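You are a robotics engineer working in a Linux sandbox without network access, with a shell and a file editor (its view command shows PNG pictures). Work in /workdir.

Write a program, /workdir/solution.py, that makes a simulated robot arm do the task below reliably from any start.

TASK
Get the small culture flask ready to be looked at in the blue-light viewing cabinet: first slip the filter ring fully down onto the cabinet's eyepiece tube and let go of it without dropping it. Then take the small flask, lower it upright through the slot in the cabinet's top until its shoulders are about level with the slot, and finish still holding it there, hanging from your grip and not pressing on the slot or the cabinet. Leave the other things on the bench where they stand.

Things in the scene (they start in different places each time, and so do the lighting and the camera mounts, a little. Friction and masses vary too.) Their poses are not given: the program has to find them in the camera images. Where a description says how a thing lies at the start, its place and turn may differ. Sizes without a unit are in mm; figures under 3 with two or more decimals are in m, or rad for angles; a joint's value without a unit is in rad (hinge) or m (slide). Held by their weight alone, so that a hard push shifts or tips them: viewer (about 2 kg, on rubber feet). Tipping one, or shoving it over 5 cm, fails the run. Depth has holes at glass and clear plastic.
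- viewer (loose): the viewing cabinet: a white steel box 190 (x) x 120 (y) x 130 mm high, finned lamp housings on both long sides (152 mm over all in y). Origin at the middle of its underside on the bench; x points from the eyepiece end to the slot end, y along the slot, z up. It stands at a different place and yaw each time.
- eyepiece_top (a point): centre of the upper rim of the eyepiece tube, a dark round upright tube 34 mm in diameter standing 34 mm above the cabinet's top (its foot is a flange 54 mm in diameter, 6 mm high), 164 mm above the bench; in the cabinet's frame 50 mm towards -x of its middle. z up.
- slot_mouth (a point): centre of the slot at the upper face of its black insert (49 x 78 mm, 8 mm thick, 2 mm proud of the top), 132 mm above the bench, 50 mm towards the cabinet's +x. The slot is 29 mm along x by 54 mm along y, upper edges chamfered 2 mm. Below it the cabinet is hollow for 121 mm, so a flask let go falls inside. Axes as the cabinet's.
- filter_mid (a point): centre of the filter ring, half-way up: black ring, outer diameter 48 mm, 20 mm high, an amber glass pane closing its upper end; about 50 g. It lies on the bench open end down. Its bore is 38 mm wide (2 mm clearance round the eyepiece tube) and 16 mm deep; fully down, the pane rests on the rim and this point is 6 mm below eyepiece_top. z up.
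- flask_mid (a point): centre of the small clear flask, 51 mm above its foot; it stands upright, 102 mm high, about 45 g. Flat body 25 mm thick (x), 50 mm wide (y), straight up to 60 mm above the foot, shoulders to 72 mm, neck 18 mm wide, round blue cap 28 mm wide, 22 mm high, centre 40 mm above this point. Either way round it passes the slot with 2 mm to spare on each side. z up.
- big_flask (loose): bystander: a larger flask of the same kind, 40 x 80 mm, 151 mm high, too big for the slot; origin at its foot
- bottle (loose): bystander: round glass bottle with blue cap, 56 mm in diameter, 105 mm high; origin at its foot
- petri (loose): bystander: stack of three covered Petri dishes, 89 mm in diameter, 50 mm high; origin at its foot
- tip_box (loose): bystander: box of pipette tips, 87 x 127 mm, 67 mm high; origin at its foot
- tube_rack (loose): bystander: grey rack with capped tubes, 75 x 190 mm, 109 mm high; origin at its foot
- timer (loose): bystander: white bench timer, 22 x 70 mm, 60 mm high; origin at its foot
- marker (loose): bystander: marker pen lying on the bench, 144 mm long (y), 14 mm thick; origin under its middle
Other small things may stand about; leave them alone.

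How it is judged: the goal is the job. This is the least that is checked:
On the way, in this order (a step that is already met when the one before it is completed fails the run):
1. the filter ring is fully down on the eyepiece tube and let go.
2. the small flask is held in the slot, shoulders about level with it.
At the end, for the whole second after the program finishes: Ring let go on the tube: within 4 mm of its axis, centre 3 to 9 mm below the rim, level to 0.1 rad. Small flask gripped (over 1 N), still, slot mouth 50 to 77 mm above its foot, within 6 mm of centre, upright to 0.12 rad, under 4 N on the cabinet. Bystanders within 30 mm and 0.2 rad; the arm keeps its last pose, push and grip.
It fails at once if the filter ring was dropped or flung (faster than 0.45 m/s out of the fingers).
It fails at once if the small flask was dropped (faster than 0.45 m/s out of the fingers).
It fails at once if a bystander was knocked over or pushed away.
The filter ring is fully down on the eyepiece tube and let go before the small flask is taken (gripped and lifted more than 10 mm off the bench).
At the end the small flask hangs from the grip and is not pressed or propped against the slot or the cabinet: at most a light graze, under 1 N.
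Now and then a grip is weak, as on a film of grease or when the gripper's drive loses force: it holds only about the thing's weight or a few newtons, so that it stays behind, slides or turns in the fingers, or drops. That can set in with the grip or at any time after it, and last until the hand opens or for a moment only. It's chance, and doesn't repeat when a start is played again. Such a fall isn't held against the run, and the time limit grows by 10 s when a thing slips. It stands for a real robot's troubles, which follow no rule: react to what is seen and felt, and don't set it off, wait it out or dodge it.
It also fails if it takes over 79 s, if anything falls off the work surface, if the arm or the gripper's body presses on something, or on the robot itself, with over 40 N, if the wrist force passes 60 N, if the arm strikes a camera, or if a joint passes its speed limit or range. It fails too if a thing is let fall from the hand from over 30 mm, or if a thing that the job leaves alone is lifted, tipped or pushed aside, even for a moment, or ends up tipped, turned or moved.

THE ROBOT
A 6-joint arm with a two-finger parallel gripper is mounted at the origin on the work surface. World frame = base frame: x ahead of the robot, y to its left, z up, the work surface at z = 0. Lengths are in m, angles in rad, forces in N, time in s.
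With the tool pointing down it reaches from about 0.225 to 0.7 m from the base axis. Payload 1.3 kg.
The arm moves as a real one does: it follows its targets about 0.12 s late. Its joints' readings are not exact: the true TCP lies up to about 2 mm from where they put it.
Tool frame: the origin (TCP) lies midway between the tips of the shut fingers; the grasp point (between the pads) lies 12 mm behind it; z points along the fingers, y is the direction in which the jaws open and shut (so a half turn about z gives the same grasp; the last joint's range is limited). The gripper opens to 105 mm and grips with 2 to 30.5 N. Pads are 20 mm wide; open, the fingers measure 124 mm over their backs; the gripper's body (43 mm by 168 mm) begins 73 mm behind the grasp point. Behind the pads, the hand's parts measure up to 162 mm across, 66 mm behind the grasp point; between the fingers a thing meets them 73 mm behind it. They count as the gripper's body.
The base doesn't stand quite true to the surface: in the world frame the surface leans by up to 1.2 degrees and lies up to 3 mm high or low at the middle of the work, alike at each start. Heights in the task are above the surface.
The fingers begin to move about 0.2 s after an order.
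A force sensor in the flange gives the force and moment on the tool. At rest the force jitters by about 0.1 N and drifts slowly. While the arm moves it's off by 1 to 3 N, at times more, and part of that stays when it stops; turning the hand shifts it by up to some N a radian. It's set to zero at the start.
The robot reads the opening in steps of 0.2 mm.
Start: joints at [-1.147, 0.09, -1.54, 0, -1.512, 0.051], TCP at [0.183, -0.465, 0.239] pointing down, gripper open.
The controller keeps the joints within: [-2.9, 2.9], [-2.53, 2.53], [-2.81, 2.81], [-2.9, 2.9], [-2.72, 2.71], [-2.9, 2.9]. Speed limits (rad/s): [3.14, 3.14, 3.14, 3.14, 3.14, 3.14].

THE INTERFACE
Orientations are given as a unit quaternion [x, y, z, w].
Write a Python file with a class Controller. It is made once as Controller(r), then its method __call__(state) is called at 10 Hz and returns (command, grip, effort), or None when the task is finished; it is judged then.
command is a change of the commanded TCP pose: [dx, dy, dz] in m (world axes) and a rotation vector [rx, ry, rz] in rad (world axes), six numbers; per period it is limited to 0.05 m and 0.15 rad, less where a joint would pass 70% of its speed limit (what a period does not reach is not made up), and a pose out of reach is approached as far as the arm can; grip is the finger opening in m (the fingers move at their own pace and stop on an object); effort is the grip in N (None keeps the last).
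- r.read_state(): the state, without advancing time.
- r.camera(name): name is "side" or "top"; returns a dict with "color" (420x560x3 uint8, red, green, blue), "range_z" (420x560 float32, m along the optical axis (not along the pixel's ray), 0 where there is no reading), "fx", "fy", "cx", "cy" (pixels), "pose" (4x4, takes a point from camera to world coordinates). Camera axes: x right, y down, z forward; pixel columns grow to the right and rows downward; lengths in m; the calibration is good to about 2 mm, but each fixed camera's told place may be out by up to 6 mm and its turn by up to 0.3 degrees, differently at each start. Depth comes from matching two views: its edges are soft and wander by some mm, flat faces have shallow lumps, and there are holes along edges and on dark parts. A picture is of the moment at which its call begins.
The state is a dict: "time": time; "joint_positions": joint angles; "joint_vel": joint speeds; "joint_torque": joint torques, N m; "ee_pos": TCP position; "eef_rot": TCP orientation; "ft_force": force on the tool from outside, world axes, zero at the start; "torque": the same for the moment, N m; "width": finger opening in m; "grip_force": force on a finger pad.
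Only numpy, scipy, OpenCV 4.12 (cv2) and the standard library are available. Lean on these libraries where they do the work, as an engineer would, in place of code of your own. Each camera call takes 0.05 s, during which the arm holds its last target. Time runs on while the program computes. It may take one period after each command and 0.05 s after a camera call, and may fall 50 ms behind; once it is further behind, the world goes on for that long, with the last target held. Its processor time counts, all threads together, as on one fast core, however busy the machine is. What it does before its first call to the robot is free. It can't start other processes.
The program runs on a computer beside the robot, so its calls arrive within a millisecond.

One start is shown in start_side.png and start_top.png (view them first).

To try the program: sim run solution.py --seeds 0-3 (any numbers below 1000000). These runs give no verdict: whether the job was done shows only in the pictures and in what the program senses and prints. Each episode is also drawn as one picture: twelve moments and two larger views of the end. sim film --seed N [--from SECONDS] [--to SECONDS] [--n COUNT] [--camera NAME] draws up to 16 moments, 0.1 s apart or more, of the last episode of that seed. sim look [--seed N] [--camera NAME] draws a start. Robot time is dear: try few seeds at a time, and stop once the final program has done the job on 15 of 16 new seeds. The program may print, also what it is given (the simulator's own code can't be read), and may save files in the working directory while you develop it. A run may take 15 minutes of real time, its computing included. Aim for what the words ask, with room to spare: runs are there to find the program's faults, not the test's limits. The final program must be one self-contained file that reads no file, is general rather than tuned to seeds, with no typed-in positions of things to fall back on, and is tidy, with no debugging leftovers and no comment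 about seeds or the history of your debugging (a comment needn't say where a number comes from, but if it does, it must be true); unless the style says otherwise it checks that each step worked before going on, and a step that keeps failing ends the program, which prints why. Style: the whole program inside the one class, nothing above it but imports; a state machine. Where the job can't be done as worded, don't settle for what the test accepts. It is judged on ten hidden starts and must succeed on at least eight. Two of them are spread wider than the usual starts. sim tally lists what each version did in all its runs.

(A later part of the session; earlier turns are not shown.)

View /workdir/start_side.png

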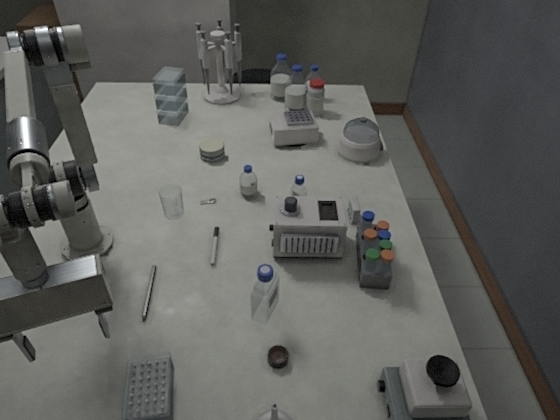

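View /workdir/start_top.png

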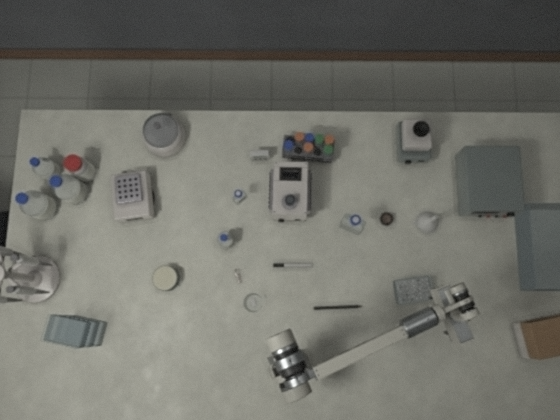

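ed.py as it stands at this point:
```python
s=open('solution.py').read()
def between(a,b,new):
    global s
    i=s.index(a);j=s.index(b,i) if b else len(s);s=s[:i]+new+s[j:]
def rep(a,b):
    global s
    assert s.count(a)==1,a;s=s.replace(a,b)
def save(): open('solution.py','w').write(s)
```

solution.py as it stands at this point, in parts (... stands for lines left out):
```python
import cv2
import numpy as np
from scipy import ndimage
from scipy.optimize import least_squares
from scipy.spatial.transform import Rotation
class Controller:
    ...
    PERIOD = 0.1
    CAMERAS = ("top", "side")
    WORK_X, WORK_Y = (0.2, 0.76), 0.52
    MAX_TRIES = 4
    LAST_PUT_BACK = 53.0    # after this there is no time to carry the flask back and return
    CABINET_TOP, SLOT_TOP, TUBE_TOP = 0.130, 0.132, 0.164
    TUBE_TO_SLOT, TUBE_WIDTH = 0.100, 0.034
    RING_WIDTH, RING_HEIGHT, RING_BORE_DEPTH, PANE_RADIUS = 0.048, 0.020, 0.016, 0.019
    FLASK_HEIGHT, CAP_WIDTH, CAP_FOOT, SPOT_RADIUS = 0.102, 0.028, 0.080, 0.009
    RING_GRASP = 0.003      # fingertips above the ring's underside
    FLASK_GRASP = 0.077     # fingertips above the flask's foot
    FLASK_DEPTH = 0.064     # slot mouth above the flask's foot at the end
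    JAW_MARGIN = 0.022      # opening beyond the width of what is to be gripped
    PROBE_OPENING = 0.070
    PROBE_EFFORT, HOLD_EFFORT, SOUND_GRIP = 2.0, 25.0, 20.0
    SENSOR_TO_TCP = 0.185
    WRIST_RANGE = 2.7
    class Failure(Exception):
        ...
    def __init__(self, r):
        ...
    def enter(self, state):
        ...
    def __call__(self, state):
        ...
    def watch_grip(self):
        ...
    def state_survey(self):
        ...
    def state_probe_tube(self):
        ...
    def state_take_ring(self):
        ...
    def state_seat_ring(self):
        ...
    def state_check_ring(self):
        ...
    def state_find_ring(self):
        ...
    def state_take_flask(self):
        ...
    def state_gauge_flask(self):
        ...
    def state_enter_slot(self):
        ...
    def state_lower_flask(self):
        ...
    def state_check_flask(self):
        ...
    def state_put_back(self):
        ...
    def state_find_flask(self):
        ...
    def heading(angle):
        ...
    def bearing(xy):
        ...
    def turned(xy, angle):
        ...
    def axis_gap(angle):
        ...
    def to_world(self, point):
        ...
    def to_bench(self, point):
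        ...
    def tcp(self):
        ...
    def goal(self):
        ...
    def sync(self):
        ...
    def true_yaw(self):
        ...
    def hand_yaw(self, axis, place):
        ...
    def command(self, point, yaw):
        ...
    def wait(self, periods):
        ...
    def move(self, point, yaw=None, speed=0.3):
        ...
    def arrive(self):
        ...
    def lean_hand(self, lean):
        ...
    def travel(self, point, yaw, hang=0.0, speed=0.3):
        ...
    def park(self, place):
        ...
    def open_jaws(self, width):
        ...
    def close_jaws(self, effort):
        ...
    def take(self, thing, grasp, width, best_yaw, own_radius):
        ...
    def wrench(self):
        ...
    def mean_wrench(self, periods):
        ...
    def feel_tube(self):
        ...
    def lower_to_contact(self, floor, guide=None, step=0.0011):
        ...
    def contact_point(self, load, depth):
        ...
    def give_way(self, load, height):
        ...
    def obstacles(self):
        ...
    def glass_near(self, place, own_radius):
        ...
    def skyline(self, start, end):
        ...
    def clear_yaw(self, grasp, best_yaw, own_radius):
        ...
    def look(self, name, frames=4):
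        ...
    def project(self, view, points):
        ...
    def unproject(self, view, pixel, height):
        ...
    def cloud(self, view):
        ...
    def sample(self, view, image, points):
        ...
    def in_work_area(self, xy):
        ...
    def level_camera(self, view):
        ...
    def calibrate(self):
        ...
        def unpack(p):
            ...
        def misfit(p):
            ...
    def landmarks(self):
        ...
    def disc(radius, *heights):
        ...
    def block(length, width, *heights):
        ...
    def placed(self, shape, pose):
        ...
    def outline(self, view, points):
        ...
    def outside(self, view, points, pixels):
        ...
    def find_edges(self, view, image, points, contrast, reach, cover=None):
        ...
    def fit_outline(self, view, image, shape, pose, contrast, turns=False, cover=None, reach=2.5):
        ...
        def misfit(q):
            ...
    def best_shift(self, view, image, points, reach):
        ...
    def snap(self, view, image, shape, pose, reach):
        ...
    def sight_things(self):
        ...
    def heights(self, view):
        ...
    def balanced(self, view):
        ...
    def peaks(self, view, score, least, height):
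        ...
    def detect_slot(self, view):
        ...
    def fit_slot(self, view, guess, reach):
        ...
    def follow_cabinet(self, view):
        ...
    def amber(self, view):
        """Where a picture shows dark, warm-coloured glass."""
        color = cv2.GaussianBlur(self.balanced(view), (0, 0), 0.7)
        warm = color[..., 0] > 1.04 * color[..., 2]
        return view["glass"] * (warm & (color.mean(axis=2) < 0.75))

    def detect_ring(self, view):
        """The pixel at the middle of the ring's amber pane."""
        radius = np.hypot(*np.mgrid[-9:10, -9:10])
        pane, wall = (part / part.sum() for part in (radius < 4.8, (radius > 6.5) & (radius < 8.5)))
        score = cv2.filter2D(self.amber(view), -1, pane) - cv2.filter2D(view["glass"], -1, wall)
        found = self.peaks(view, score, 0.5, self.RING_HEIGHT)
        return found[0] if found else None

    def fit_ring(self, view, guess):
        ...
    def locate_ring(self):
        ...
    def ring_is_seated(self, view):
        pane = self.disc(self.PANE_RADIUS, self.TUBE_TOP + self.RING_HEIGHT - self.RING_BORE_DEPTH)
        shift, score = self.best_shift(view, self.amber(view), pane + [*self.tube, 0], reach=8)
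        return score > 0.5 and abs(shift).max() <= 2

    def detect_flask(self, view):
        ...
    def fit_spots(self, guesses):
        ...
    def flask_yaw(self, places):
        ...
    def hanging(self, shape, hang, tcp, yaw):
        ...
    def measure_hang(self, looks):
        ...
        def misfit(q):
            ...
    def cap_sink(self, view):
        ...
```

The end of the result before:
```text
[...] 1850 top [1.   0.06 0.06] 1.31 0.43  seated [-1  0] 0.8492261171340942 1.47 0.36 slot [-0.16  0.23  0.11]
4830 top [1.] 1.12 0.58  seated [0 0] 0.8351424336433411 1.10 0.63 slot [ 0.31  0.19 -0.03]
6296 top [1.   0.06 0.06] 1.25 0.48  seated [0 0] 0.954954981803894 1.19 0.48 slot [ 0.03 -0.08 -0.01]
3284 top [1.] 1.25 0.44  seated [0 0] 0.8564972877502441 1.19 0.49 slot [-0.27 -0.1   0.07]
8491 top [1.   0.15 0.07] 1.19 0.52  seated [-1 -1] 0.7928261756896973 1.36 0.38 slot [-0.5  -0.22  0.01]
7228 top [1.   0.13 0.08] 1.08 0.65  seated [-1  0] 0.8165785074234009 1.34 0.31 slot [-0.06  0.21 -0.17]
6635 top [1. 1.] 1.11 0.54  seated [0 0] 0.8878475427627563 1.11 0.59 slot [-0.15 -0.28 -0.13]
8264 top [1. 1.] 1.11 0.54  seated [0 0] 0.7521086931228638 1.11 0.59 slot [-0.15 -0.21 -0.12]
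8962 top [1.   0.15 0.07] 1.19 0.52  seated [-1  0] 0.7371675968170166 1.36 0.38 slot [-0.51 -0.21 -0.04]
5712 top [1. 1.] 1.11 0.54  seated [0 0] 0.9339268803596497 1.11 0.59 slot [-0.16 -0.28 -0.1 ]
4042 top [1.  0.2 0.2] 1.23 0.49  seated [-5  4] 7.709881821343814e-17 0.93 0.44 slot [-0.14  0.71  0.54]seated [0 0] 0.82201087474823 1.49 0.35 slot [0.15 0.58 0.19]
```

```bash
cd /workdir; python3 - <<'E'
from ed import *
rep('''"""Where a picture shows dark, warm-coloured glass."""''','''"""How much each pixel looks like the ring's pane: dark glass, warm unless it glares."""''')
rep('''        return view["glass"] * (warm & (color.mean(axis=2) < 0.75))''','''        return view["glass"] * (color.mean(axis=2) < 0.85) * np.where(warm, 1, 0.7).astype(np.float32)''')
rep("self.peaks(view, score, 0.5, self.RING_HEIGHT)","self.peaks(view, score, 0.6, self.RING_HEIGHT)")
rep("return score > 0.5 and abs(shift)","return score > 0.45 and abs(shift)")
save()
E
sed -n '484,$p' solution.py | cut -c1-130; awk 'length>105' solution.py; sim run solution.py --seeds 100-107 | grep -v -e printed:
```

```text
        touching = self.tcp()
        yield from self.open_jaws(self.PROBE_OPENING)
        if width < self.TUBE_WIDTH - 0.008:
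            return None
        bend = (touching - self.tcp())[:2] @ self.heading(self.yaw + np.pi / 2)
        return side * max(width - self.TUBE_WIDTH, 0.0) / 2 + bend

    def lower_to_contact(self, floor, guide=None, step=0.0011):
        """Creep down until something resists; returns the free wrench, None if nothing did.

        With `guide`, the height of a guiding edge, the hand gives way to its sideways push.
        """
        samples = [self.wrench()]
        while self.goal()[2] > floor - 0.002:
            free = np.median(samples[:5], axis=0)
            shift = [0, 0] if guide is None else self.give_way(samples[-1] - free, guide)
            yield self.command(self.goal() + [*shift, -step], self.yaw)
            if self.wrench()[2] - np.median(samples[-8:], axis=0)[2] > 1.8:
                return free
            samples.append(self.wrench())
        return None

    def contact_point(self, load, depth):
        """Where, off the tool's axis, a load acts on a face `depth` below the TCP."""
        lever = self.SENSOR_TO_TCP + depth
        fx, fy, fz, tx, ty, _ = load
        return np.array([-ty - lever * fx, tx - lever * fy]) / max(fz, 1.0)

    def give_way(self, load, height):
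        """A small step along a sideways push at that height, or none if there is no push.

        The push is read from the moment, which jitters less than the force.
        """
        push = np.array([-load[4], load[3]]) / (self.SENSOR_TO_TCP + self.tcp()[2] - height)
        size = np.linalg.norm(push)
        return 0.0002 * push / size if size > 0.3 else np.zeros(2)

    # ---------------------------------------------------------------- obstacles

    def obstacles(self):
        """Points on everything that stands on the bench, the cabinet and its ring included."""
        top = self.scene["top"]
        points = self.cloud(top)[top["depth"] > 0]
        points = points[(points[:, 2] > 0.015) & (points[:, 2] < 0.2)]
        box = np.mgrid[-0.145:0.046:0.005, -0.076:0.077:0.008, self.CABINET_TOP:1].reshape(3, -1).T
        ring = self.disc(self.RING_WIDTH / 2, self.TUBE_TOP + 0.004) + [*self.tube, 0]
        return np.vstack([points, self.placed(box, self.slot), ring])

    def glass_near(self, place, own_radius):
        """Points round a thing that may be other glass: no camera sees past them."""
        grid = np.mgrid[-0.12:0.121:0.006, -0.12:0.121:0.006, 0.015:0.13:0.012].reshape(3, -1).T
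        grid += [*place[:2], 0]
        top, side = (self.scene[name] for name in self.CAMERAS)
        grid = grid[self.sample(top, top["glass"], grid) > 0.9]
        own = self.disc(own_radius, 0.0, place[2]) + [*place[:2], 0]
        grid = grid[self.outside(top, own, self.project(top, grid)) > 0]
        rot, position, scale = self.mounts["side"]
        hidden = self.sample(side, side["depth"], grid) * scale < (grid - position) @ rot[:, 2]
        return grid[hidden]

    def skyline(self, start, end):
        """The greatest height of anything near the line between two places."""
        points = self.obstacles()
        way = end - start
        share = np.clip((points[:, :2] - start) @ way / max(way @ way, 1e-9), 0, 1)
        near = np.linalg.norm(points[:, :2] - start - share[:, None] * way, axis=1) < 0.065
        return max(points[near, 2].max(initial=0.0), self.SLOT_TOP)

    def clear_yaw(self, grasp, best_yaw, own_radius):
        """The yaw that leaves the open hand most room at the grasp, or if many do, the best."""
        points = np.vstack([self.obstacles(), self.glass_near(grasp, own_radius)]) - grasp
        distance = np.linalg.norm(points[:, :2], axis=1)
        points = points[(distance > own_radius + 0.006) & (distance < 0.14)]
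        fingers, body = (0.010, self.grip / 2 + 0.010, 0.0), (0.022, 0.084, 0.078)
        turns = np.linspace(-np.pi / 2, np.pi / 2, 37)
        costs = 0.002 * abs(turns)
        for i, turn in enumerate(turns):
            local = abs(self.turned(points[:, :2], -best_yaw - turn))
            gaps = np.minimum(*(
                np.linalg.norm(np.maximum(np.c_[local - size, underside - points[:, 2]], 0), axis=1)
                for *size, underside in (fingers, body)))
            costs[i] += 1e-4 * (gaps < 0.003).sum() - gaps.min(initial=0.02)
        return best_yaw + turns[np.argmin(costs)]

    # ------------------------------------------------------------------ cameras

    def look(self, name, frames=4):
        """Several pictures merged; glass is where depth is missing in all of them."""
        shots = [self.r.camera(name) for _ in range(frames)]
        color = sum(shot["color"].astype(np.float32) for shot in shots) / frames
        count = sum((shot["range_z"] > 0).astype(np.float32) for shot in shots)
        first = shots[0]
        return {"name": name, "color": color, "grey": color @ np.full(3, 1 / 3, np.float32),
                "depth": sum(shot["range_z"] for shot in shots) / np.maximum(count, 1),
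                "glass": (count == 0).astype(np.float32), "pose": np.array(first["pose"]),
                "focal": np.array([first["fx"], first["fy"]]),
                "centre": np.array([first["cx"], first["cy"]])}

    def project(self, view, points):
        rot, position, _ = self.mounts[view["name"]]
        local = (np.asarray(points) - position) @ rot
        return local[..., :2] / local[..., 2:] * view["focal"] + view["centre"]

    def unproject(self, view, pixel, height):
        """The place at that height which a pixel shows."""
        rot, position, _ = self.mounts[view["name"]]
        ray = rot @ np.r_[(pixel - view["centre"]) / view["focal"], 1]
        return (position + ray * (height - position[2]) / ray[2])[:2]

    def cloud(self, view):
        if view.get("mount") is not self.mounts[view["name"]]:
            rot, position, scale = view["mount"] = self.mounts[view["name"]]
            rows, columns = np.indices(view["depth"].shape)
            rays = (np.dstack([columns, rows]) - view["centre"]) / view["focal"]
            rays = np.dstack([rays, np.ones_like(rows)])
            view["cloud"] = (rays * view["depth"][..., None] * scale) @ rot.T + position
        return view["cloud"]

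    def sample(self, view, image, points):
        pixels = self.project(view, points)
        return ndimage.map_coordinates(image, [pixels[..., 1], pixels[..., 0]], order=1)

    def in_work_area(self, xy):
        x, y = xy[..., 0], xy[..., 1]
        return (x > self.WORK_X[0]) & (x < self.WORK_X[1]) & (abs(y) < self.WORK_Y)

    def level_camera(self, view):
        """Fit the bench in depth and level the mount on it; returns its corners as seen."""
        told_rot, told_position = view["pose"][:3, :3], view["pose"][:3, 3]
        self.mounts[view["name"]] = (told_rot, told_position, 1.0)
        points = self.cloud(view)[view["depth"] > 0][::5]
        points = points[self.in_work_area(points) & (abs(points[:, 2]) < 0.035)]
        design, keep = np.c_[points[:, :2], np.ones(len(points))], slice(None)
        for tolerance in (0.015, 0.01, 0.007, 0.007):
            plane = np.linalg.lstsq(design[keep], points[keep, 2], rcond=None)[0]
            keep = abs(design @ plane - points[:, 2]) < tolerance
        level = Rotation.from_rotvec([-plane[1], plane[0], 0]).as_matrix()
        self.mounts[view["name"]] = (level @ told_rot,
                                     level @ (told_position - [0, 0, plane[2]]), 1.0)
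        corners = np.array([[x, y, 1] for x in (0.3, 0.65) for y in (-0.3, 0.3)])
        corners[:, 2] = corners @ plane
        return (corners - told_position) @ told_rot

    def calibrate(self):
        """Adjust mounts, bench and things together to all that was seen and felt."""
        def unpack(p):
            bench = Rotation.from_rotvec([p[0], p[1], 0])
            back = bench.inv().as_matrix()
            for name, fix in zip(self.CAMERAS, p[10:].reshape(2, 7)):
                told = self.scene[name]["pose"]
                self.mounts[name] = (back @ Rotation.from_rotvec(fix[:3]).as_matrix() @ told[:3, :3],
                                     back @ (told[:3, 3] + fix[3:6] - [0, 0, p[2]]), 1 + fix[6])
            self.bench, self.bench_z = bench, p[2]
            self.slot, self.ring = p[3:6].copy(), np.r_[p[6:8], 0.0]
            self.flask[:2] = p[8:10]
            self.tube = self.slot[:2] - self.TUBE_TO_SLOT * self.heading(self.slot[2])

        def misfit(p):
            unpack(p)
            errors = [p[:2] / 0.015, [self.to_world([0.5, 0, 0])[2] / 0.003]]
            for name, fix in zip(self.CAMERAS, p[10:].reshape(2, 7)):
                seen, (rot, position, scale) = self.sightings[name], self.mounts[name]
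                errors += [fix / [0.002, 0.002, 0.002, 0.003, 0.003, 0.003, 0.004],
                           (seen["bench"] * scale @ rot[2] + position[2]) / 0.0007]
                if "yaw" in seen:
                    errors.append([(p[5] - seen["yaw"] - fix[2]) / 0.003])
                for thing, point in self.landmarks().items():
                    if thing in seen:
                        errors.append((self.project(self.scene[name], point) - seen[thing]) / 0.2)
            if self.tube_touch is not None:
                errors.append((self.to_world([*self.tube, self.TUBE_TOP]) - self.tube_touch) / 0.0003)
            return np.concatenate(errors)

        start = np.r_[0, 0, 0, self.slot, self.ring[:2], self.flask[:2], np.zeros(14)]
        fit = least_squares(misfit, start, method="lm", x_scale=0.003)
        unpack(fit.x)

    def landmarks(self):
        return {"slot": [*self.slot[:2], self.SLOT_TOP], "ring": [*self.ring[:2], self.RING_HEIGHT],
                "flask": [*self.flask[:2], self.FLASK_HEIGHT]}

    # ------------------------------------------------------------ shape fitting

    @staticmethod
    def disc(radius, *heights):
        angles = np.linspace(0, 2 * np.pi, 32, endpoint=False)
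        return np.array([[radius * np.cos(a), radius * np.sin(a), z] for z in heights for a in angles])

    @staticmethod
    def block(length, width, *heights):
        return np.array([[i * length / 2, j * width / 2, z]
                         for z in heights for i in (-1, 1) for j in (-1, 1)])

    def placed(self, shape, pose):
        return np.c_[self.turned(shape[:, :2], pose[2]) + pose[:2], shape[:, 2]]

    def outline(self, view, points):
        """Corners, sides and outward normals of a convex shape's outline in a picture."""
        pixels = self.project(view, points)
        corners = pixels[cv2.convexHull(pixels.astype(np.float32), returnPoints=False)[:, 0]]
        sides = np.roll(corners, -1, axis=0) - corners
        return corners, sides, sides[:, ::-1] * [1, -1] / np.linalg.norm(sides, axis=1)[:, None]

    def outside(self, view, points, pixels):
        """How far pixels lie outside that outline."""
        corners, _, normals = self.outline(view, points)
        return (pixels @ normals.T - (corners * normals).sum(axis=1)).max(axis=1)

    def find_edges(self, view, image, points, contrast, reach, cover=None):
        """Where an image falls off most steeply near the outline of a bright shape.

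        Returns those pixels and how many were sought; what `cover` hides is left out.
        """
        corners, sides, normals = self.outline(view, points)
        ends = np.r_[0, np.cumsum(np.linalg.norm(sides, axis=1))]
        along = np.linspace(0, ends[-1], 90, endpoint=False)
        i = np.searchsorted(ends, along, side="right") - 1
        pixels = corners[i] + sides[i] * ((along - ends[i]) / np.diff(ends)[i])[:, None]
        shown = slice(None) if cover is None else self.outside(view, cover, pixels) > 1.5
        pixels, normals = pixels[shown], normals[i][shown]
        offsets = np.arange(-reach, reach + 0.01, 0.125)
        lines = (pixels[:, None] + offsets[:, None] * normals[:, None]).astype(np.float32)
        step = 0.5 * normals[:, None].astype(np.float32)
        fall = (cv2.remap(image, lines - step, None, cv2.INTER_CUBIC)
                - cv2.remap(image, lines + step, None, cv2.INTER_CUBIC))
        peak = fall.max(axis=1)
        found = peak > contrast
        weight = np.maximum(fall[found] - 0.7 * peak[found, None], 0)
        shifts = weight @ offsets / weight.sum(axis=1)
        return pixels[found] + normals[found] * shifts[:, None], len(pixels)

    def fit_outline(self, view, image, shape, pose, contrast, turns=False, cover=None, reach=2.5):
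        """Fit (x, y, yaw) of a bright shape; also returns the share of its outline that fits."""
        def misfit(q):
            gaps = self.outside(view, self.placed(shape, q), edges) - q[3]
            return np.r_[gaps, q[3], 0.0 if turns else q[2] - pose[2]]

        image = cv2.GaussianBlur(image, (0, 0), 0.6)
        p = np.r_[pose[:3], 0.0]
        for _ in range(3):
            edges, sought = self.find_edges(view, image, self.placed(shape, p), contrast, reach, cover)
            if len(edges) < 12:
                return p[:3], 0.0
            fit = least_squares(misfit, p, x_scale=[0.002, 0.002, 0.1, 1], loss="cauchy",
                                f_scale=0.4, ftol=1e-4, max_nfev=12)
            p = fit.x
        return p[:3], (abs(fit.fun[:-2]) < 0.7).sum() / sought

    def best_shift(self, view, image, points, reach):
        """The pixel shift at which a shape stands out most brightly from its rim."""
        pixels = self.project(view, points)
        low, high = pixels.min(axis=0).astype(int) - 2, pixels.max(axis=0).astype(int) + 4
        grid = np.mgrid[low[1]:high[1], low[0]:high[0]][::-1].transpose(1, 2, 0)
        gap = self.outside(view, points, grid.reshape(-1, 2)).reshape(grid.shape[:2])
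        inner, rim = gap < 0, (gap > 0.3) & (gap < 1.8)
        kernel = (inner / inner.sum() - rim / rim.sum()).astype(np.float32)
        size = high - low + 2 * reach
        window = cv2.getRectSubPix(image, tuple(map(int, size)), tuple((low + high - 1) / 2))
        _, score, _, best = cv2.minMaxLoc(cv2.matchTemplate(window, kernel, cv2.TM_CCORR))
        return np.array(best) - reach, score

    def snap(self, view, image, shape, pose, reach):
        """Move a pose to where the shape matches the image best, to the nearest pixel."""
        shift, score = self.best_shift(view, image, self.placed(shape, pose), reach)
        height = shape[:, 2].mean()
        pixel = self.project(view, [*pose[:2], height]) + shift
        return np.r_[self.unproject(view, pixel, height), pose[2]], score

    # ---------------------------------------------------------- finding things

    def sight_things(self):
        """Detect the three things from above, then pin them down in each camera."""
        self.sightings = {name: {"bench": self.level_camera(self.scene[name])} for name in self.CAMERAS}
        top = self.scene["top"]
        slot, ring, flask = self.detect_slot(top), self.detect_ring(top), self.detect_flask(top)
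< truncated lines 276-281 >
...elf.slot, self.ring, self.flask = slot, np.r_[ring, 0.0], np.r_[flask, 0.0]
        bias = {}
        for name in self.CAMERAS:
            view, seen = self.scene[name], self.sightings[name]
            pose = self.fit_slot(view, slot, reach=12)
            if pose is None:
                print(f"survey: the {name} camera cannot make out the slot")
                return False
            seen["slot"], seen["yaw"] = self.project(view, [*pose[:2], self.SLOT_TOP]), pose[2]
            bias[name] = pose[:2] - slot[:2]
            place = self.fit_ring(view, np.r_[ring + bias[name], 0.0])
            if place is not None:
                seen["ring"] = self.project(view, [*place, self.RING_HEIGHT])
        places = self.fit_spots({name: flask + bias[name] for name in self.CAMERAS})
        if not places or not any("ring" in seen for seen in self.sightings.values()):
            print("survey: the ring or the flask cannot be made out")
            return False
        for name, place in places.items():
            self.sightings[name]["flask"] = self.project(self.scene[name], [*place, self.FLASK_HEIGHT])
        self.flask[2] = self.flask_yaw(places)
        return True

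    def heights(self, view):
        return np.where(view["depth"] > 0, self.cloud(view)[..., 2], 0).astype(np.float32)

    def balanced(self, view):
        """Colours relative to that of the bench."""
        cloud = self.cloud(view)[::4, ::4]
        bench = self.in_work_area(cloud) & (abs(cloud[..., 2]) < 0.006)
        return view["color"] / np.median(view["color"][::4, ::4][bench], axis=0)

    def peaks(self, view, score, least, height):
        """Pixels of the local maxima of a score that lie in the work area, best first."""
        tops = np.argwhere((score == cv2.dilate(score, np.ones((11, 11)))) & (score > least))
        tops = tops[np.argsort(-score[tuple(tops.T)])][:, ::-1]
        return [pixel for pixel in tops if self.in_work_area(self.unproject(view, pixel, height))]

    def detect_slot(self, view):
        """The cabinet is a level top of its size with a dark insert and a lens on it."""
        heights = self.heights(view)
        level = (abs(heights - self.CABINET_TOP) < 0.018).astype(np.float32)
        lens = cv2.blur(view["glass"], (5, 5)) * cv2.blur(level, (21, 21))
        plate = np.mgrid[-0.13:-0.025:0.01, -0.045:0.046:0.01, self.CABINET_TOP:1].reshape(3, -1).T
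        insert = np.mgrid[-0.02:0.021:0.01, -0.03:0.031:0.01, self.SLOT_TOP:1].reshape(3, -1).T
        border = np.vstack([insert * [0.5, 0.1, 1] + [0, y, 0] for y in (-0.049, 0.049)])
        best, best_score = None, 0.25
        for pixel in self.peaks(view, cv2.GaussianBlur(lens, (0, 0), 1), 0.2, self.TUBE_TOP)[:4]:
            tube = self.unproject(view, pixel, self.TUBE_TOP)
            for yaw in np.arange(-np.pi, np.pi, 0.05):
                pose = np.r_[tube + self.TUBE_TO_SLOT * self.heading(yaw), yaw]
                dark, light = (self.sample(view, view["grey"], self.placed(part, pose)).mean()
                               for part in (insert, border))
                score = (1 - dark / light) * self.sample(view, level, self.placed(plate, pose)).mean()
                if score > best_score:
                    best, best_score = pose, score
        return best

    def fit_slot(self, view, guess, reach):
        insert = self.block(0.049, 0.078, self.SLOT_TOP)
        pose, _ = self.snap(view, -view["grey"], insert, guess, reach)
        pose, share = self.fit_outline(view, -view["grey"], insert, pose, 6, turns=True)
        return pose if share > 0.65 else None

    def follow_cabinet(self, view):
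        """Take over any shift of the cabinet since it was measured."""
        pose = self.fit_slot(view, self.slot, reach=8)
        if pose is not None and np.linalg.norm(pose[:2] - self.slot[:2]) > 0.0015:
            self.slot = pose
            self.tube = pose[:2] - self.TUBE_TO_SLOT * self.heading(pose[2])

    def amber(self, view):
        """How much each pixel looks like the ring's pane: dark glass, warm unless it glares."""
        color = cv2.GaussianBlur(self.balanced(view), (0, 0), 0.7)
        warm = color[..., 0] > 1.04 * color[..., 2]
        return view["glass"] * (color.mean(axis=2) < 0.85) * np.where(warm, 1, 0.7).astype(np.float32)

    def detect_ring(self, view):
        """The pixel at the middle of the ring's amber pane."""
        radius = np.hypot(*np.mgrid[-9:10, -9:10])
        pane, wall = (part / part.sum() for part in (radius < 4.8, (radius > 6.5) & (radius < 8.5)))
        score = cv2.filter2D(self.amber(view), -1, pane) - cv2.filter2D(view["glass"], -1, wall)
        found = self.peaks(view, score, 0.6, self.RING_HEIGHT)
        return found[0] if found else None

    def fit_ring(self, view, guess):
        """The ring's place (x, y), given roughly with the height of its underside."""
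        pane = self.disc(self.PANE_RADIUS, guess[2] + self.RING_HEIGHT)
        pose, score = self.snap(view, view["glass"], pane, np.r_[guess[:2], 0.0], reach=4)
        shape = self.disc(self.RING_WIDTH / 2, guess[2], guess[2] + self.RING_HEIGHT)
        pose, share = self.fit_outline(view, -view["grey"], shape, pose, 4, reach=2.0)
        return pose[:2] if score > 0.5 and share > 0.6 else None

    def locate_ring(self):
        """The middle of the ring's underside, on the bench, the cabinet or the tube."""
        top, side = (self.scene[name] for name in self.CAMERAS)
        pixel = self.detect_ring(top)
        if pixel is None:
            raise self.Failure("the ring is not lying flat anywhere in reach")
        raised = self.unproject(top, pixel, self.CABINET_TOP + self.RING_HEIGHT)
        on_cabinet = self.turned(raised - self.slot[:2], -self.slot[2]) + [0.05, 0]
        if np.linalg.norm(raised - self.tube) < 0.02:
            support = self.TUBE_TOP
        elif np.all(abs(on_cabinet) < [0.095, 0.06]):
            support = self.CABINET_TOP
        else:
            support = 0.0
        guess = np.r_[self.unproject(top, pixel, support + self.RING_HEIGHT), support]
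        places = [place for place in (self.fit_ring(view, guess) for view in (top, side))
                  if place is not None]
        return np.r_[np.mean(places, axis=0), support] if places else guess

    def ring_is_seated(self, view):
        pane = self.disc(self.PANE_RADIUS, self.TUBE_TOP + self.RING_HEIGHT - self.RING_BORE_DEPTH)
        shift, score = self.best_shift(view, self.amber(view), pane + [*self.tube, 0], reach=8)
        return score > 0.45 and abs(shift).max() <= 2

    def detect_flask(self, view):
        """The place of the blue cap with a white spot that is not as wide or high as the big one."""
        color, heights = self.balanced(view), self.heights(view)
        red, tint = np.ascontiguousarray(color[..., 0]), color[..., 2] - color[..., :2].mean(axis=2)
        blue = cv2.GaussianBlur(tint, (0, 0), 2) - cv2.GaussianBlur(tint, (0, 0), 6)
        spot = self.disc(self.SPOT_RADIUS, self.FLASK_HEIGHT)
        radii = np.arange(0.006, 0.022, 0.0005)
        for pixel in self.peaks(view, blue, 0.02, self.FLASK_HEIGHT):
            guess = np.r_[self.unproject(view, pixel, self.FLASK_HEIGHT), 0.0]
            pose, contrast = self.snap(view, red, spot, guess, reach=3)
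            if contrast < 0.09:
                continue
            pose, share = self.fit_outline(view, red, spot, pose, 0.03, reach=1.5)
            rings = [self.sample(view, red, self.placed(self.disc(radius, self.FLASK_HEIGHT), pose))
                     for radius in radii]
            darkest = radii[np.argmin(np.mean(rings, axis=1))]
            height = self.sample(view, heights, self.placed(spot * [0.5, 0.5, 1], pose)).max()
            if share > 0.85 and darkest < self.CAP_WIDTH / 2 and height < self.FLASK_HEIGHT + 0.022:
                return pose[:2]
        return None

    def fit_spots(self, guesses):
        """The place of the white spot on the standing flask's cap, by each camera that sees it."""
        spot, places = self.disc(self.SPOT_RADIUS, self.FLASK_HEIGHT), {}
        for name, guess in guesses.items():
            view = self.scene[name]
            red = np.ascontiguousarray(view["color"][..., 0])
            pose, _ = self.snap(view, red, spot, np.r_[guess, 0.0], reach=4)
            pose, share = self.fit_outline(view, red, spot, pose, 5, reach=1.5)
            if share > 0.6:
                places[name] = pose[:2]
        return places

    def flask_yaw(self, places):
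        """The standing flask's yaw, from the outline that its clear body leaves in depth."""
        body = np.vstack([self.block(0.025, 0.050, 0.0, 0.060), self.disc(0.009, 0.072)])
        yaws = np.arange(0, np.pi, 0.1)
        scores, looks = np.zeros(len(yaws)), []
        for name, place in places.items():
            view = self.scene[name]
            cap = self.disc(self.CAP_WIDTH / 2, self.CAP_FOOT, self.FLASK_HEIGHT) + [*place, 0]
            pixels = np.mgrid[-28:29, -28:29].reshape(2, -1).T
            pixels += self.project(view, [*place, 0.035]).astype(int)
            pixels = pixels[self.outside(view, cap, pixels) > 1]
            votes = 2 * ndimage.map_coordinates(view["glass"], pixels.T[::-1], order=0) - 1
            inside = np.array([self.outside(view, self.placed(body, [*place, yaw]), pixels) < 0
                               for yaw in yaws])
            scores += inside @ votes / inside.sum(axis=1).mean()
            looks.append((view, place, cap))
        rough = yaws[np.argmax(scores)]
        fits = [self.fit_outline(view, view["glass"], body, np.r_[place, rough], 0.25, True, cap)
                for view, place, cap in looks]
        # A view in which part of the body is hidden fits less well and counts for little.
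        return np.average([pose[2] for pose, _ in fits], weights=[share ** 8 + 1e-6 for _, share in fits])

    def hanging(self, shape, hang, tcp, yaw):
        """A shape given in the flask's frame, as it hangs from an upright hand."""
        local = self.placed(shape, hang[[0, 1, 3]]) - [0, 0, hang[2]]
        return self.placed(local @ cv2.Rodrigues(np.r_[hang[4:6], 0])[0].T, [*tcp[:2], yaw]) + [0, 0, tcp[2]]

    def measure_hang(self, looks):
        """Fit the flask's pose in the hand to its outline in all the looks together."""
        body, fingers = self.block(0.025, 0.050, 0.0, 0.060), self.disc(0.03, -0.004, 0.03)
        images = [cv2.GaussianBlur(cv2.morphologyEx(view["glass"], cv2.MORPH_OPEN, np.ones((3, 3))),
                                   (0, 0), 0.6) for view, _, _ in looks]
        start = np.r_[0, 0, self.hang[2:4], np.zeros(5)]
        spread = np.array([0.002, 0.0005, 0.01, 0.05, 0.05, 0.05, 0.5, 0.5, 0.5])

        def misfit(q):
            gaps = [self.outside(view, self.hanging(body, q, tcp, yaw), pixels + q[6:8]) - q[8]
                    for (view, tcp, yaw), pixels in zip(looks, edges)]
            return np.r_[np.concatenate(gaps), 0.5 * (q - start) / spread]

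        p = start
        for reach in (6, 4, 2.5, 2):
            edges, sought = zip(*(
                self.find_edges(view, image, self.hanging(body, p, tcp, yaw), 0.25, reach, fingers + tcp)
                for image, (view, tcp, yaw) in zip(images, looks)))
            fit = least_squares(misfit, p, x_scale=spread, loss="soft_l1", f_scale=0.4,
                                ftol=1e-3, max_nfev=6)
            p = fit.x
        if (abs(fit.fun[:-len(p)]) < 0.8).sum() < 0.55 * sum(sought):
            return False
        self.hang = p[:6]
        return True

    def cap_sink(self, view):
        """How much lower than intended the cap's lower edge is; zero if the hand hides it."""
        towards = self.heading(self.bearing(self.mounts["side"][1][:2] - self.slot[:2]))
        edge = np.r_[self.slot[:2] + towards * self.CAP_WIDTH / 2,
                     self.SLOT_TOP - self.FLASK_DEPTH + self.CAP_FOOT]
        sinks = np.arange(-0.025, 0.035, 0.0005)
        red, blue = (self.sample(view, view["color"][..., i], edge - sinks[:, None] * [0, 0, 1])
                     for i in (0, 2))
        if np.ptp(blue - red) < 12:
            return 0.0
        below_bluest = sinks - sinks[np.argmax(blue - red)]
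        return sinks[np.argmax(np.gradient(red) * ((below_bluest >= 0) & (below_bluest < 0.022)))]
        return np.average([pose[2] for pose, _ in fits], weights=[share ** 8 + 1e-6 for _, share in fits])
        return self.placed(local @ cv2.Rodrigues(np.r_[hang[4:6], 0])[0].T, [*tcp[:2], yaw]) + [0, 0, tcp[2]]
seed 100: ran (45.03 s, 0.28 s of it while the program computed)
  peaks (forces smoothed over 0.04 s; joint_speed as a share of its limit): {'wrist_N': 7.83, 'joint_speed': 0.45}
    Done: the ring is seated and the flask hangs in the slot.
seed 101: ran (43.35 s, 0.4 s of it while the program computed)
  peaks (forces smoothed over 0.04 s; joint_speed as a share of its limit): {'wrist_N': 9.06, 'joint_speed': 0.39}
    Done: the ring is seated and the flask hangs in the slot.
seed 102: ran (49.08 s, 0.42 s of it while the program computed)
  peaks (forces smoothed over 0.04 s; joint_speed as a share of its limit): {'wrist_N': 9.15, 'joint_speed': 0.39}
    gauge_flask: the grip on the flask is weak
    Done: the ring is seated and the flask hangs in the slot.
seed 103: ran (49.44 s, 0.49 s of it while the program computed)
  peaks (forces smoothed over 0.04 s; joint_speed as a share of its limit): {'wrist_N': 6.91, 'joint_speed': 0.39}
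    Done: the ring is seated and the flask hangs in the slot.
seed 104: ran (46.93 s, 0.47 s of it while the program computed)
  peaks (forces smoothed over 0.04 s; joint_speed as a share of its limit): {'wrist_N': 5.09, 'joint_speed': 0.39}
    Done: the ring is seated and the flask hangs in the slot.
seed 105: ran (44.35 s, 0.4 s of it while the program computed)
  peaks (forces smoothed over 0.04 s; joint_speed as a share of its limit): {'wrist_N': 7.55, 'joint_speed': 0.47}
    Done: the ring is seated and the flask hangs in the slot.
seed 106: ran (43.58 s, 0.42 s of it while the program computed)
  peaks (forces smoothed over 0.04 s; joint_speed as a share of its limit): {'wrist_N': 5.57, 'joint_speed': 0.39}
    Done: the ring is seated and the flask hangs in the slot.
seed 107: ran (45.48 s, 0.43 s of it while the program computed)
  peaks (forces smoothed over 0.04 s; joint_speed as a share of its limit): {'wrist_N': 7.48, 'joint_speed': 0.39}
    Done: the ring is seated and the flask hangs in the slot.
seed 100 drawn, picture: /workdir/pics/film_41_100.png
seed 101 drawn, picture: /workdir/pics/film_41_101.png
seed 102 drawn, picture: /workdir/pics/film_41_102.png
seed 103 drawn, picture: /workdir/pics/film_41_103.png
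seed 104 drawn, picture: /workdir/pics/film_41_104.png
seed 105 drawn, picture: /workdir/pics/film_41_105.png
seed 106 drawn, picture: /workdir/pics/film_41_106.png
seed 107 drawn, picture: /workdir/pics/film_41_107.png
8 run
```

```bash
cd /workdir; sim run solution.py --seeds 108-115 | grep -v -e printed: -e drawn; sim tally | tail -4; python3 - <<'E'
import cv2,glob,numpy as np
t=[]
for s in range(100,116):
    a=cv2.imread(sorted(glob.glob(f'pics/film_*_{s}.png'))[-1])[675:,600:][90:350,190:450]
    a=cv2.resize(np.clip(a*1.4,0,255).astype('u1'),None,fx=1.85,fy=1.85,interpolation=cv2.INTER_CUBIC);cv2.putText(a,str(s),(5,25),0,.8,(0,0,255),2);t.append(a)
cv2.imwrite('o.png',np.vstack([np.hstack(t[i:i+4]) for i in range(0,16,4)]))
E
```

View /workdir/o.png

```text
seed 108: ran (43.8 s, 0.45 s of it while the program computed)
  peaks (forces smoothed over 0.04 s; joint_speed as a share of its limit): {'wrist_N': 5.53, 'joint_speed': 0.48}
    Done: the ring is seated and the flask hangs in the slot.
seed 109: ran (45.36 s, 0.41 s of it while the program computed)
  peaks (forces smoothed over 0.04 s; joint_speed as a share of its limit): {'wrist_N': 8.59, 'joint_speed': 0.46}
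    Done: the ring is seated and the flask hangs in the slot.
seed 110: ran (44.22 s, 0.47 s of it while the program computed)
  peaks (forces smoothed over 0.04 s; joint_speed as a share of its limit): {'wrist_N': 5.41, 'joint_speed': 0.46}
    Done: the ring is seated and the flask hangs in the slot.
seed 111: ran (45.0 s, 0.45 s of it while the program computed)
  peaks (forces smoothed over 0.04 s; joint_speed as a share of its limit): {'wrist_N': 7.24, 'joint_speed': 0.39}
    Done: the ring is seated and the flask hangs in the slot.
seed 112: ran (45.76 s, 0.41 s of it while the program computed)
  peaks (forces smoothed over 0.04 s; joint_speed as a share of its limit): {'wrist_N': 8.89, 'joint_speed': 0.39}
    Done: the ring is seated and the flask hangs in the slot.
seed 113: ran (44.01 s, 0.46 s of it while the program computed)
  peaks (forces smoothed over 0.04 s; joint_speed as a share of its limit): {'wrist_N': 8.56, 'joint_speed': 0.39}
    Done: the ring is seated and the flask hangs in the slot.
seed 114: ran (43.98 s, 0.43 s of it while the program computed)
  peaks (forces smoothed over 0.04 s; joint_speed as a share of its limit): {'wrist_N': 7.93, 'joint_speed': 0.39}
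    Done: the ring is seated and the flask hangs in the slot.
seed 115: ran (45.7 s, 0.45 s of it while the program computed)
  peaks (forces smoothed over 0.04 s; joint_speed as a share of its limit): {'wrist_N': 6.14, 'joint_speed': 0.47}
    Done: the ring is seated and the flask hangs in the slot.
8 run
version 8, dev.py: 2 runs, on seeds 13-14; peak wrist force 7 N, highest fall 0 mm, largest shift of a thing to be left alone 0 mm
version 9, dev.py: 1 runs, on seeds 13; peak wrist force 7 N, highest fall 0 mm, largest shift of a thing to be left alone 0 mm
version 10, dev2.py: 1 runs, on seeds 16; peak wrist force 6 N, highest fall 1 mm, largest shift of a thing to be left alone 0 mm
version 11, solution.py as it stands: 16 runs, on seeds 100-115; peak wrist force 9 N, highest fall 0 mm, largest shift of a thing to be left alone 0 mm
```

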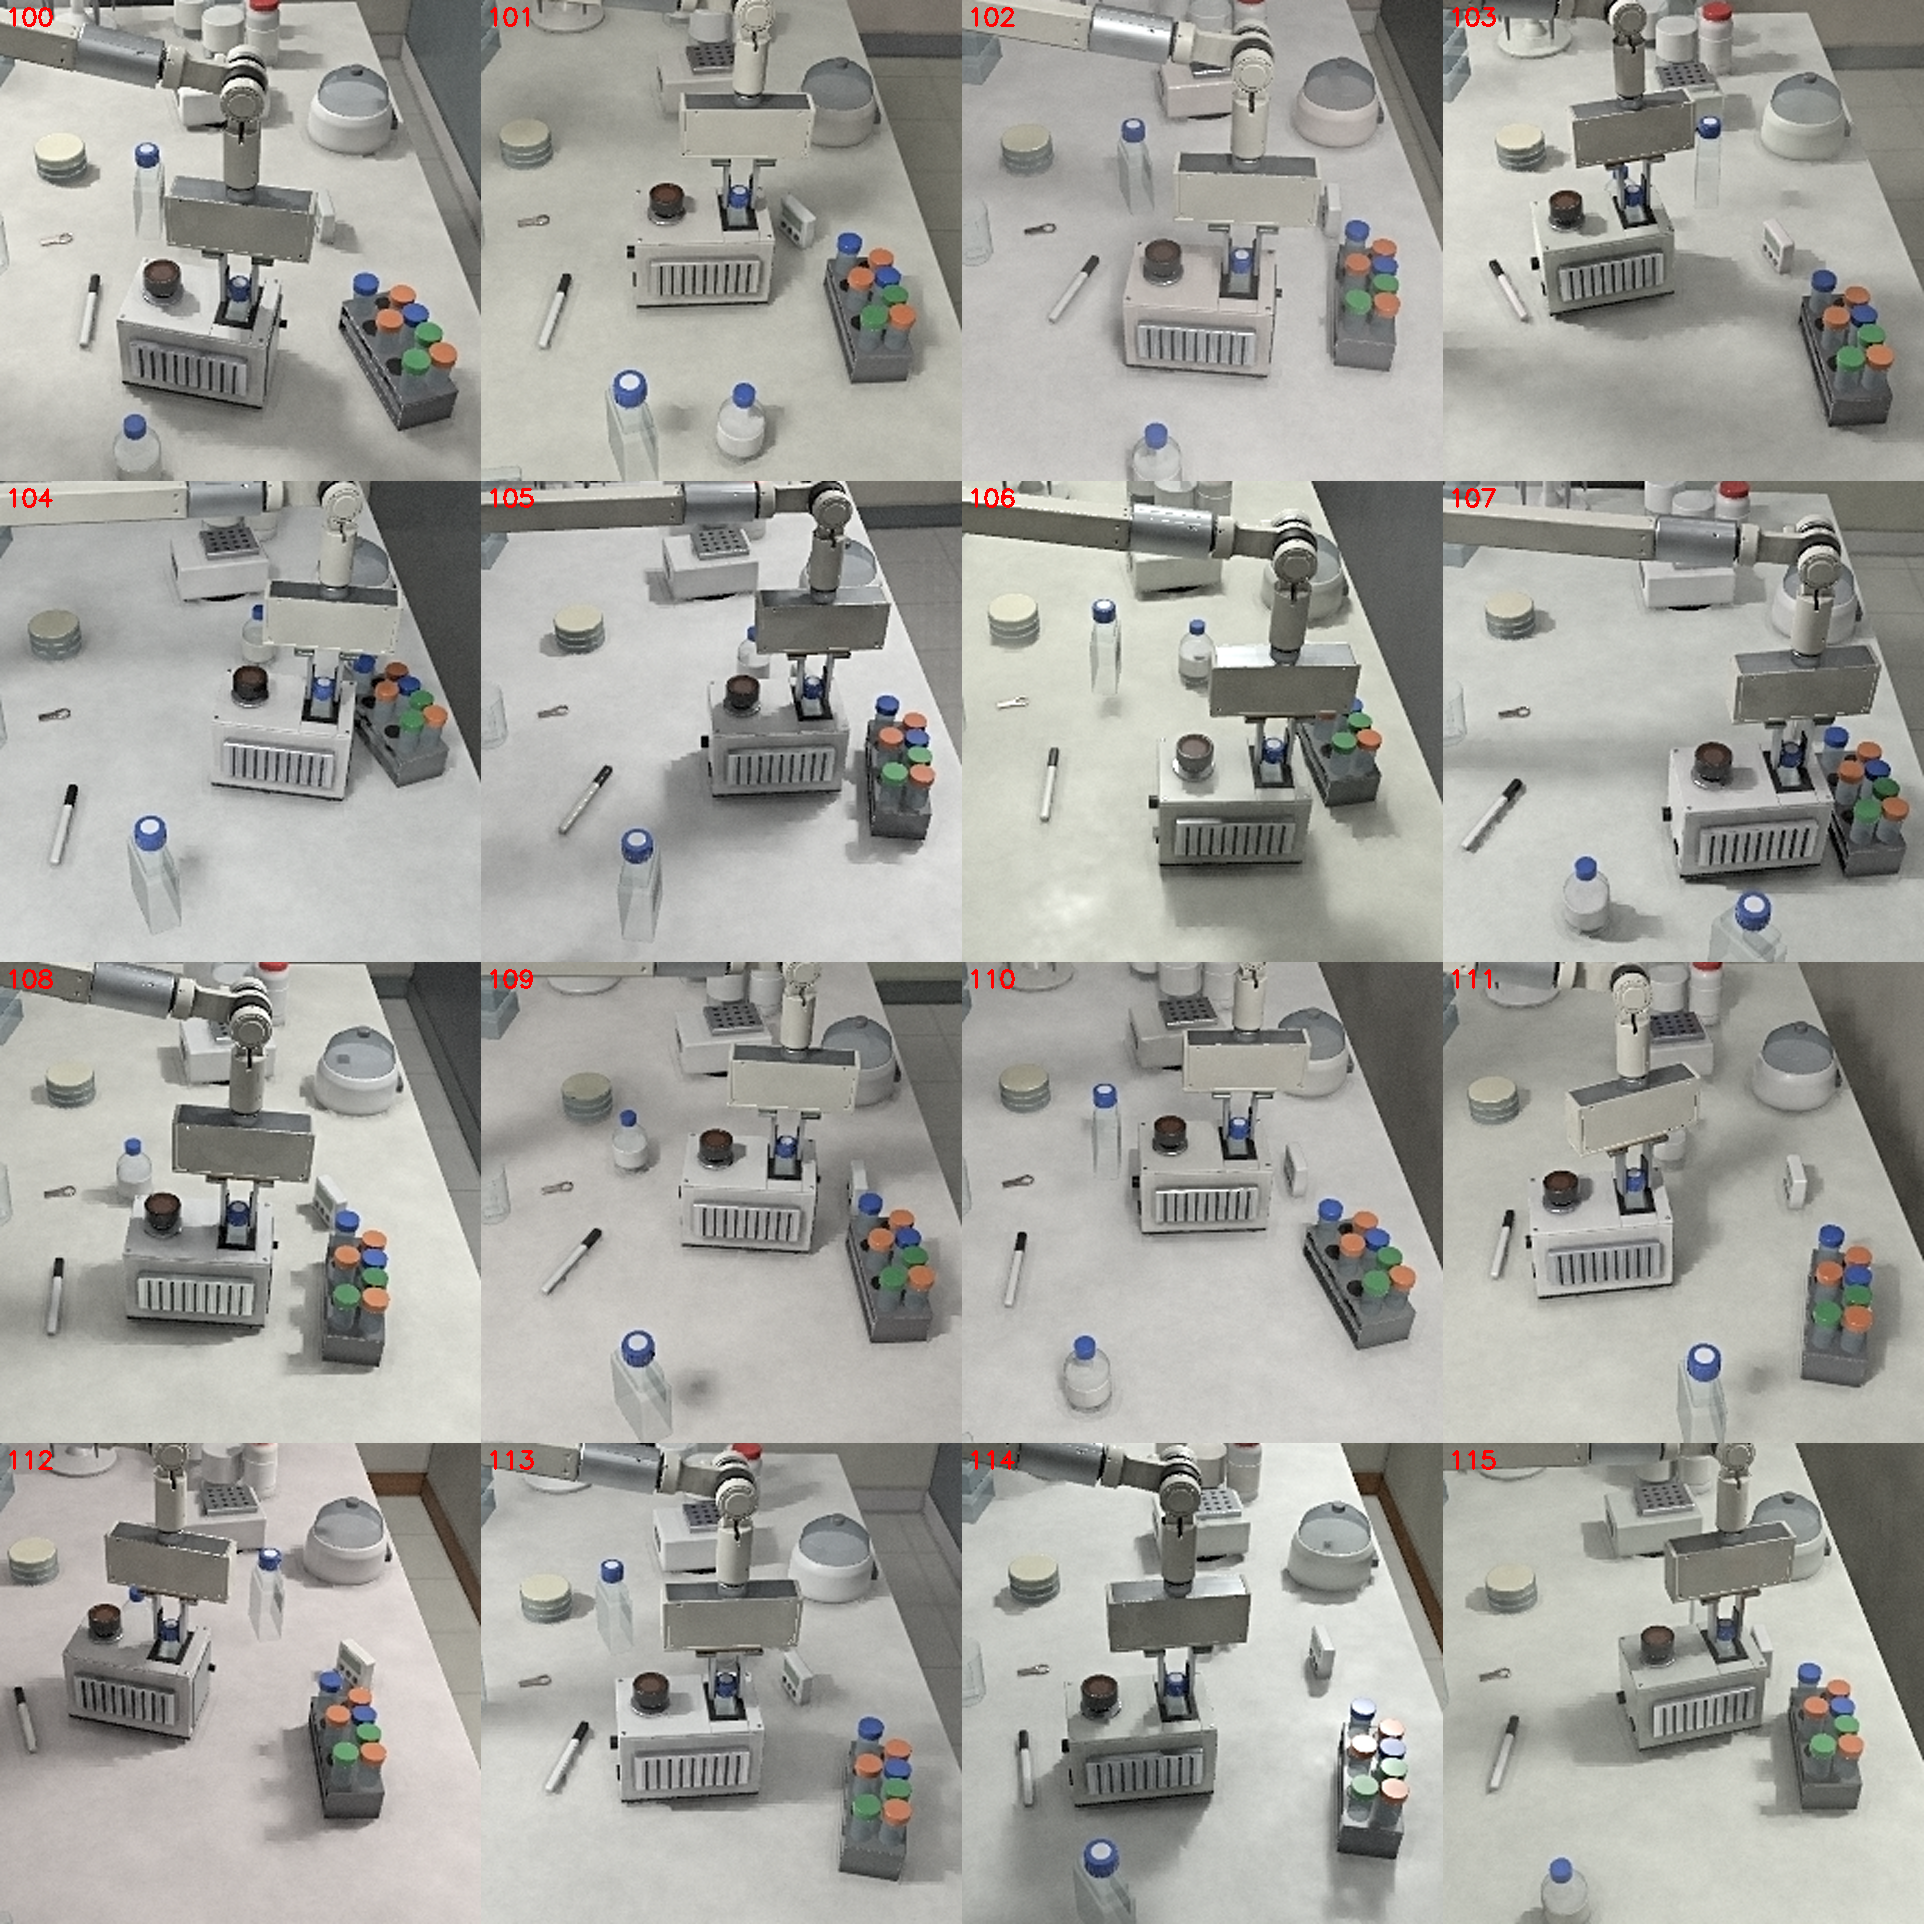

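```bash
cd /workdir; sim tally; grep -n -i -E "debug|seed|open\(|pickle" solution.py; mkdir -p scratch; mv $(ls *.py *.txt *.pkl o*.png | grep -v '^solution.py$') data logs scratch/; ls
```

```text
version 1, cap.py: 8 runs, on seeds 0-7; peak wrist force 0 N, highest fall 0 mm, largest shift of a thing to be left alone 0 mm
version 2, ex1.py: 1 runs, on seeds 5; peak wrist force 10 N, highest fall 0 mm, largest shift of a thing to be left alone 0 mm
version 3, ex2.py: 1 runs, on seeds 5; peak wrist force 12 N, highest fall 0 mm, largest shift of a thing to be left alone 0 mm
version 4, dev.py: 4 runs, on seeds 0-3; peak wrist force 8 N, highest fall 0 mm, largest shift of a thing to be left alone 0 mm
version 5, dev.py: 4 runs, on seeds 1-4; peak wrist force 8 N, highest fall 0 mm, largest shift of a thing to be left alone 0 mm
version 6, dev.py: 8 runs, on seeds 5-12; peak wrist force 10 N, highest fall 0 mm, largest shift of a thing to be left alone 0 mm
version 7, dev.py: 3 runs, on seeds 13-15; peak wrist force 20 N, highest fall 0 mm, largest shift of a thing to be left alone 0 mm
version 8, dev.py: 2 runs, on seeds 13-14; peak wrist force 7 N, highest fall 0 mm, largest shift of a thing to be left alone 0 mm
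version 9, dev.py: 1 runs, on seeds 13; peak wrist force 7 N, highest fall 0 mm, largest shift of a thing to be left alone 0 mm
version 10, dev2.py: 1 runs, on seeds 16; peak wrist force 6 N, highest fall 1 mm, largest shift of a thing to be left alone 0 mm
version 11, solution.py as it stands: 16 runs, on seeds 100-115; peak wrist force 9 N, highest fall 0 mm, largest shift of a thing to be left alone 0 mm
pics
scratch
solution.py
start_side.png
start_top.png
```

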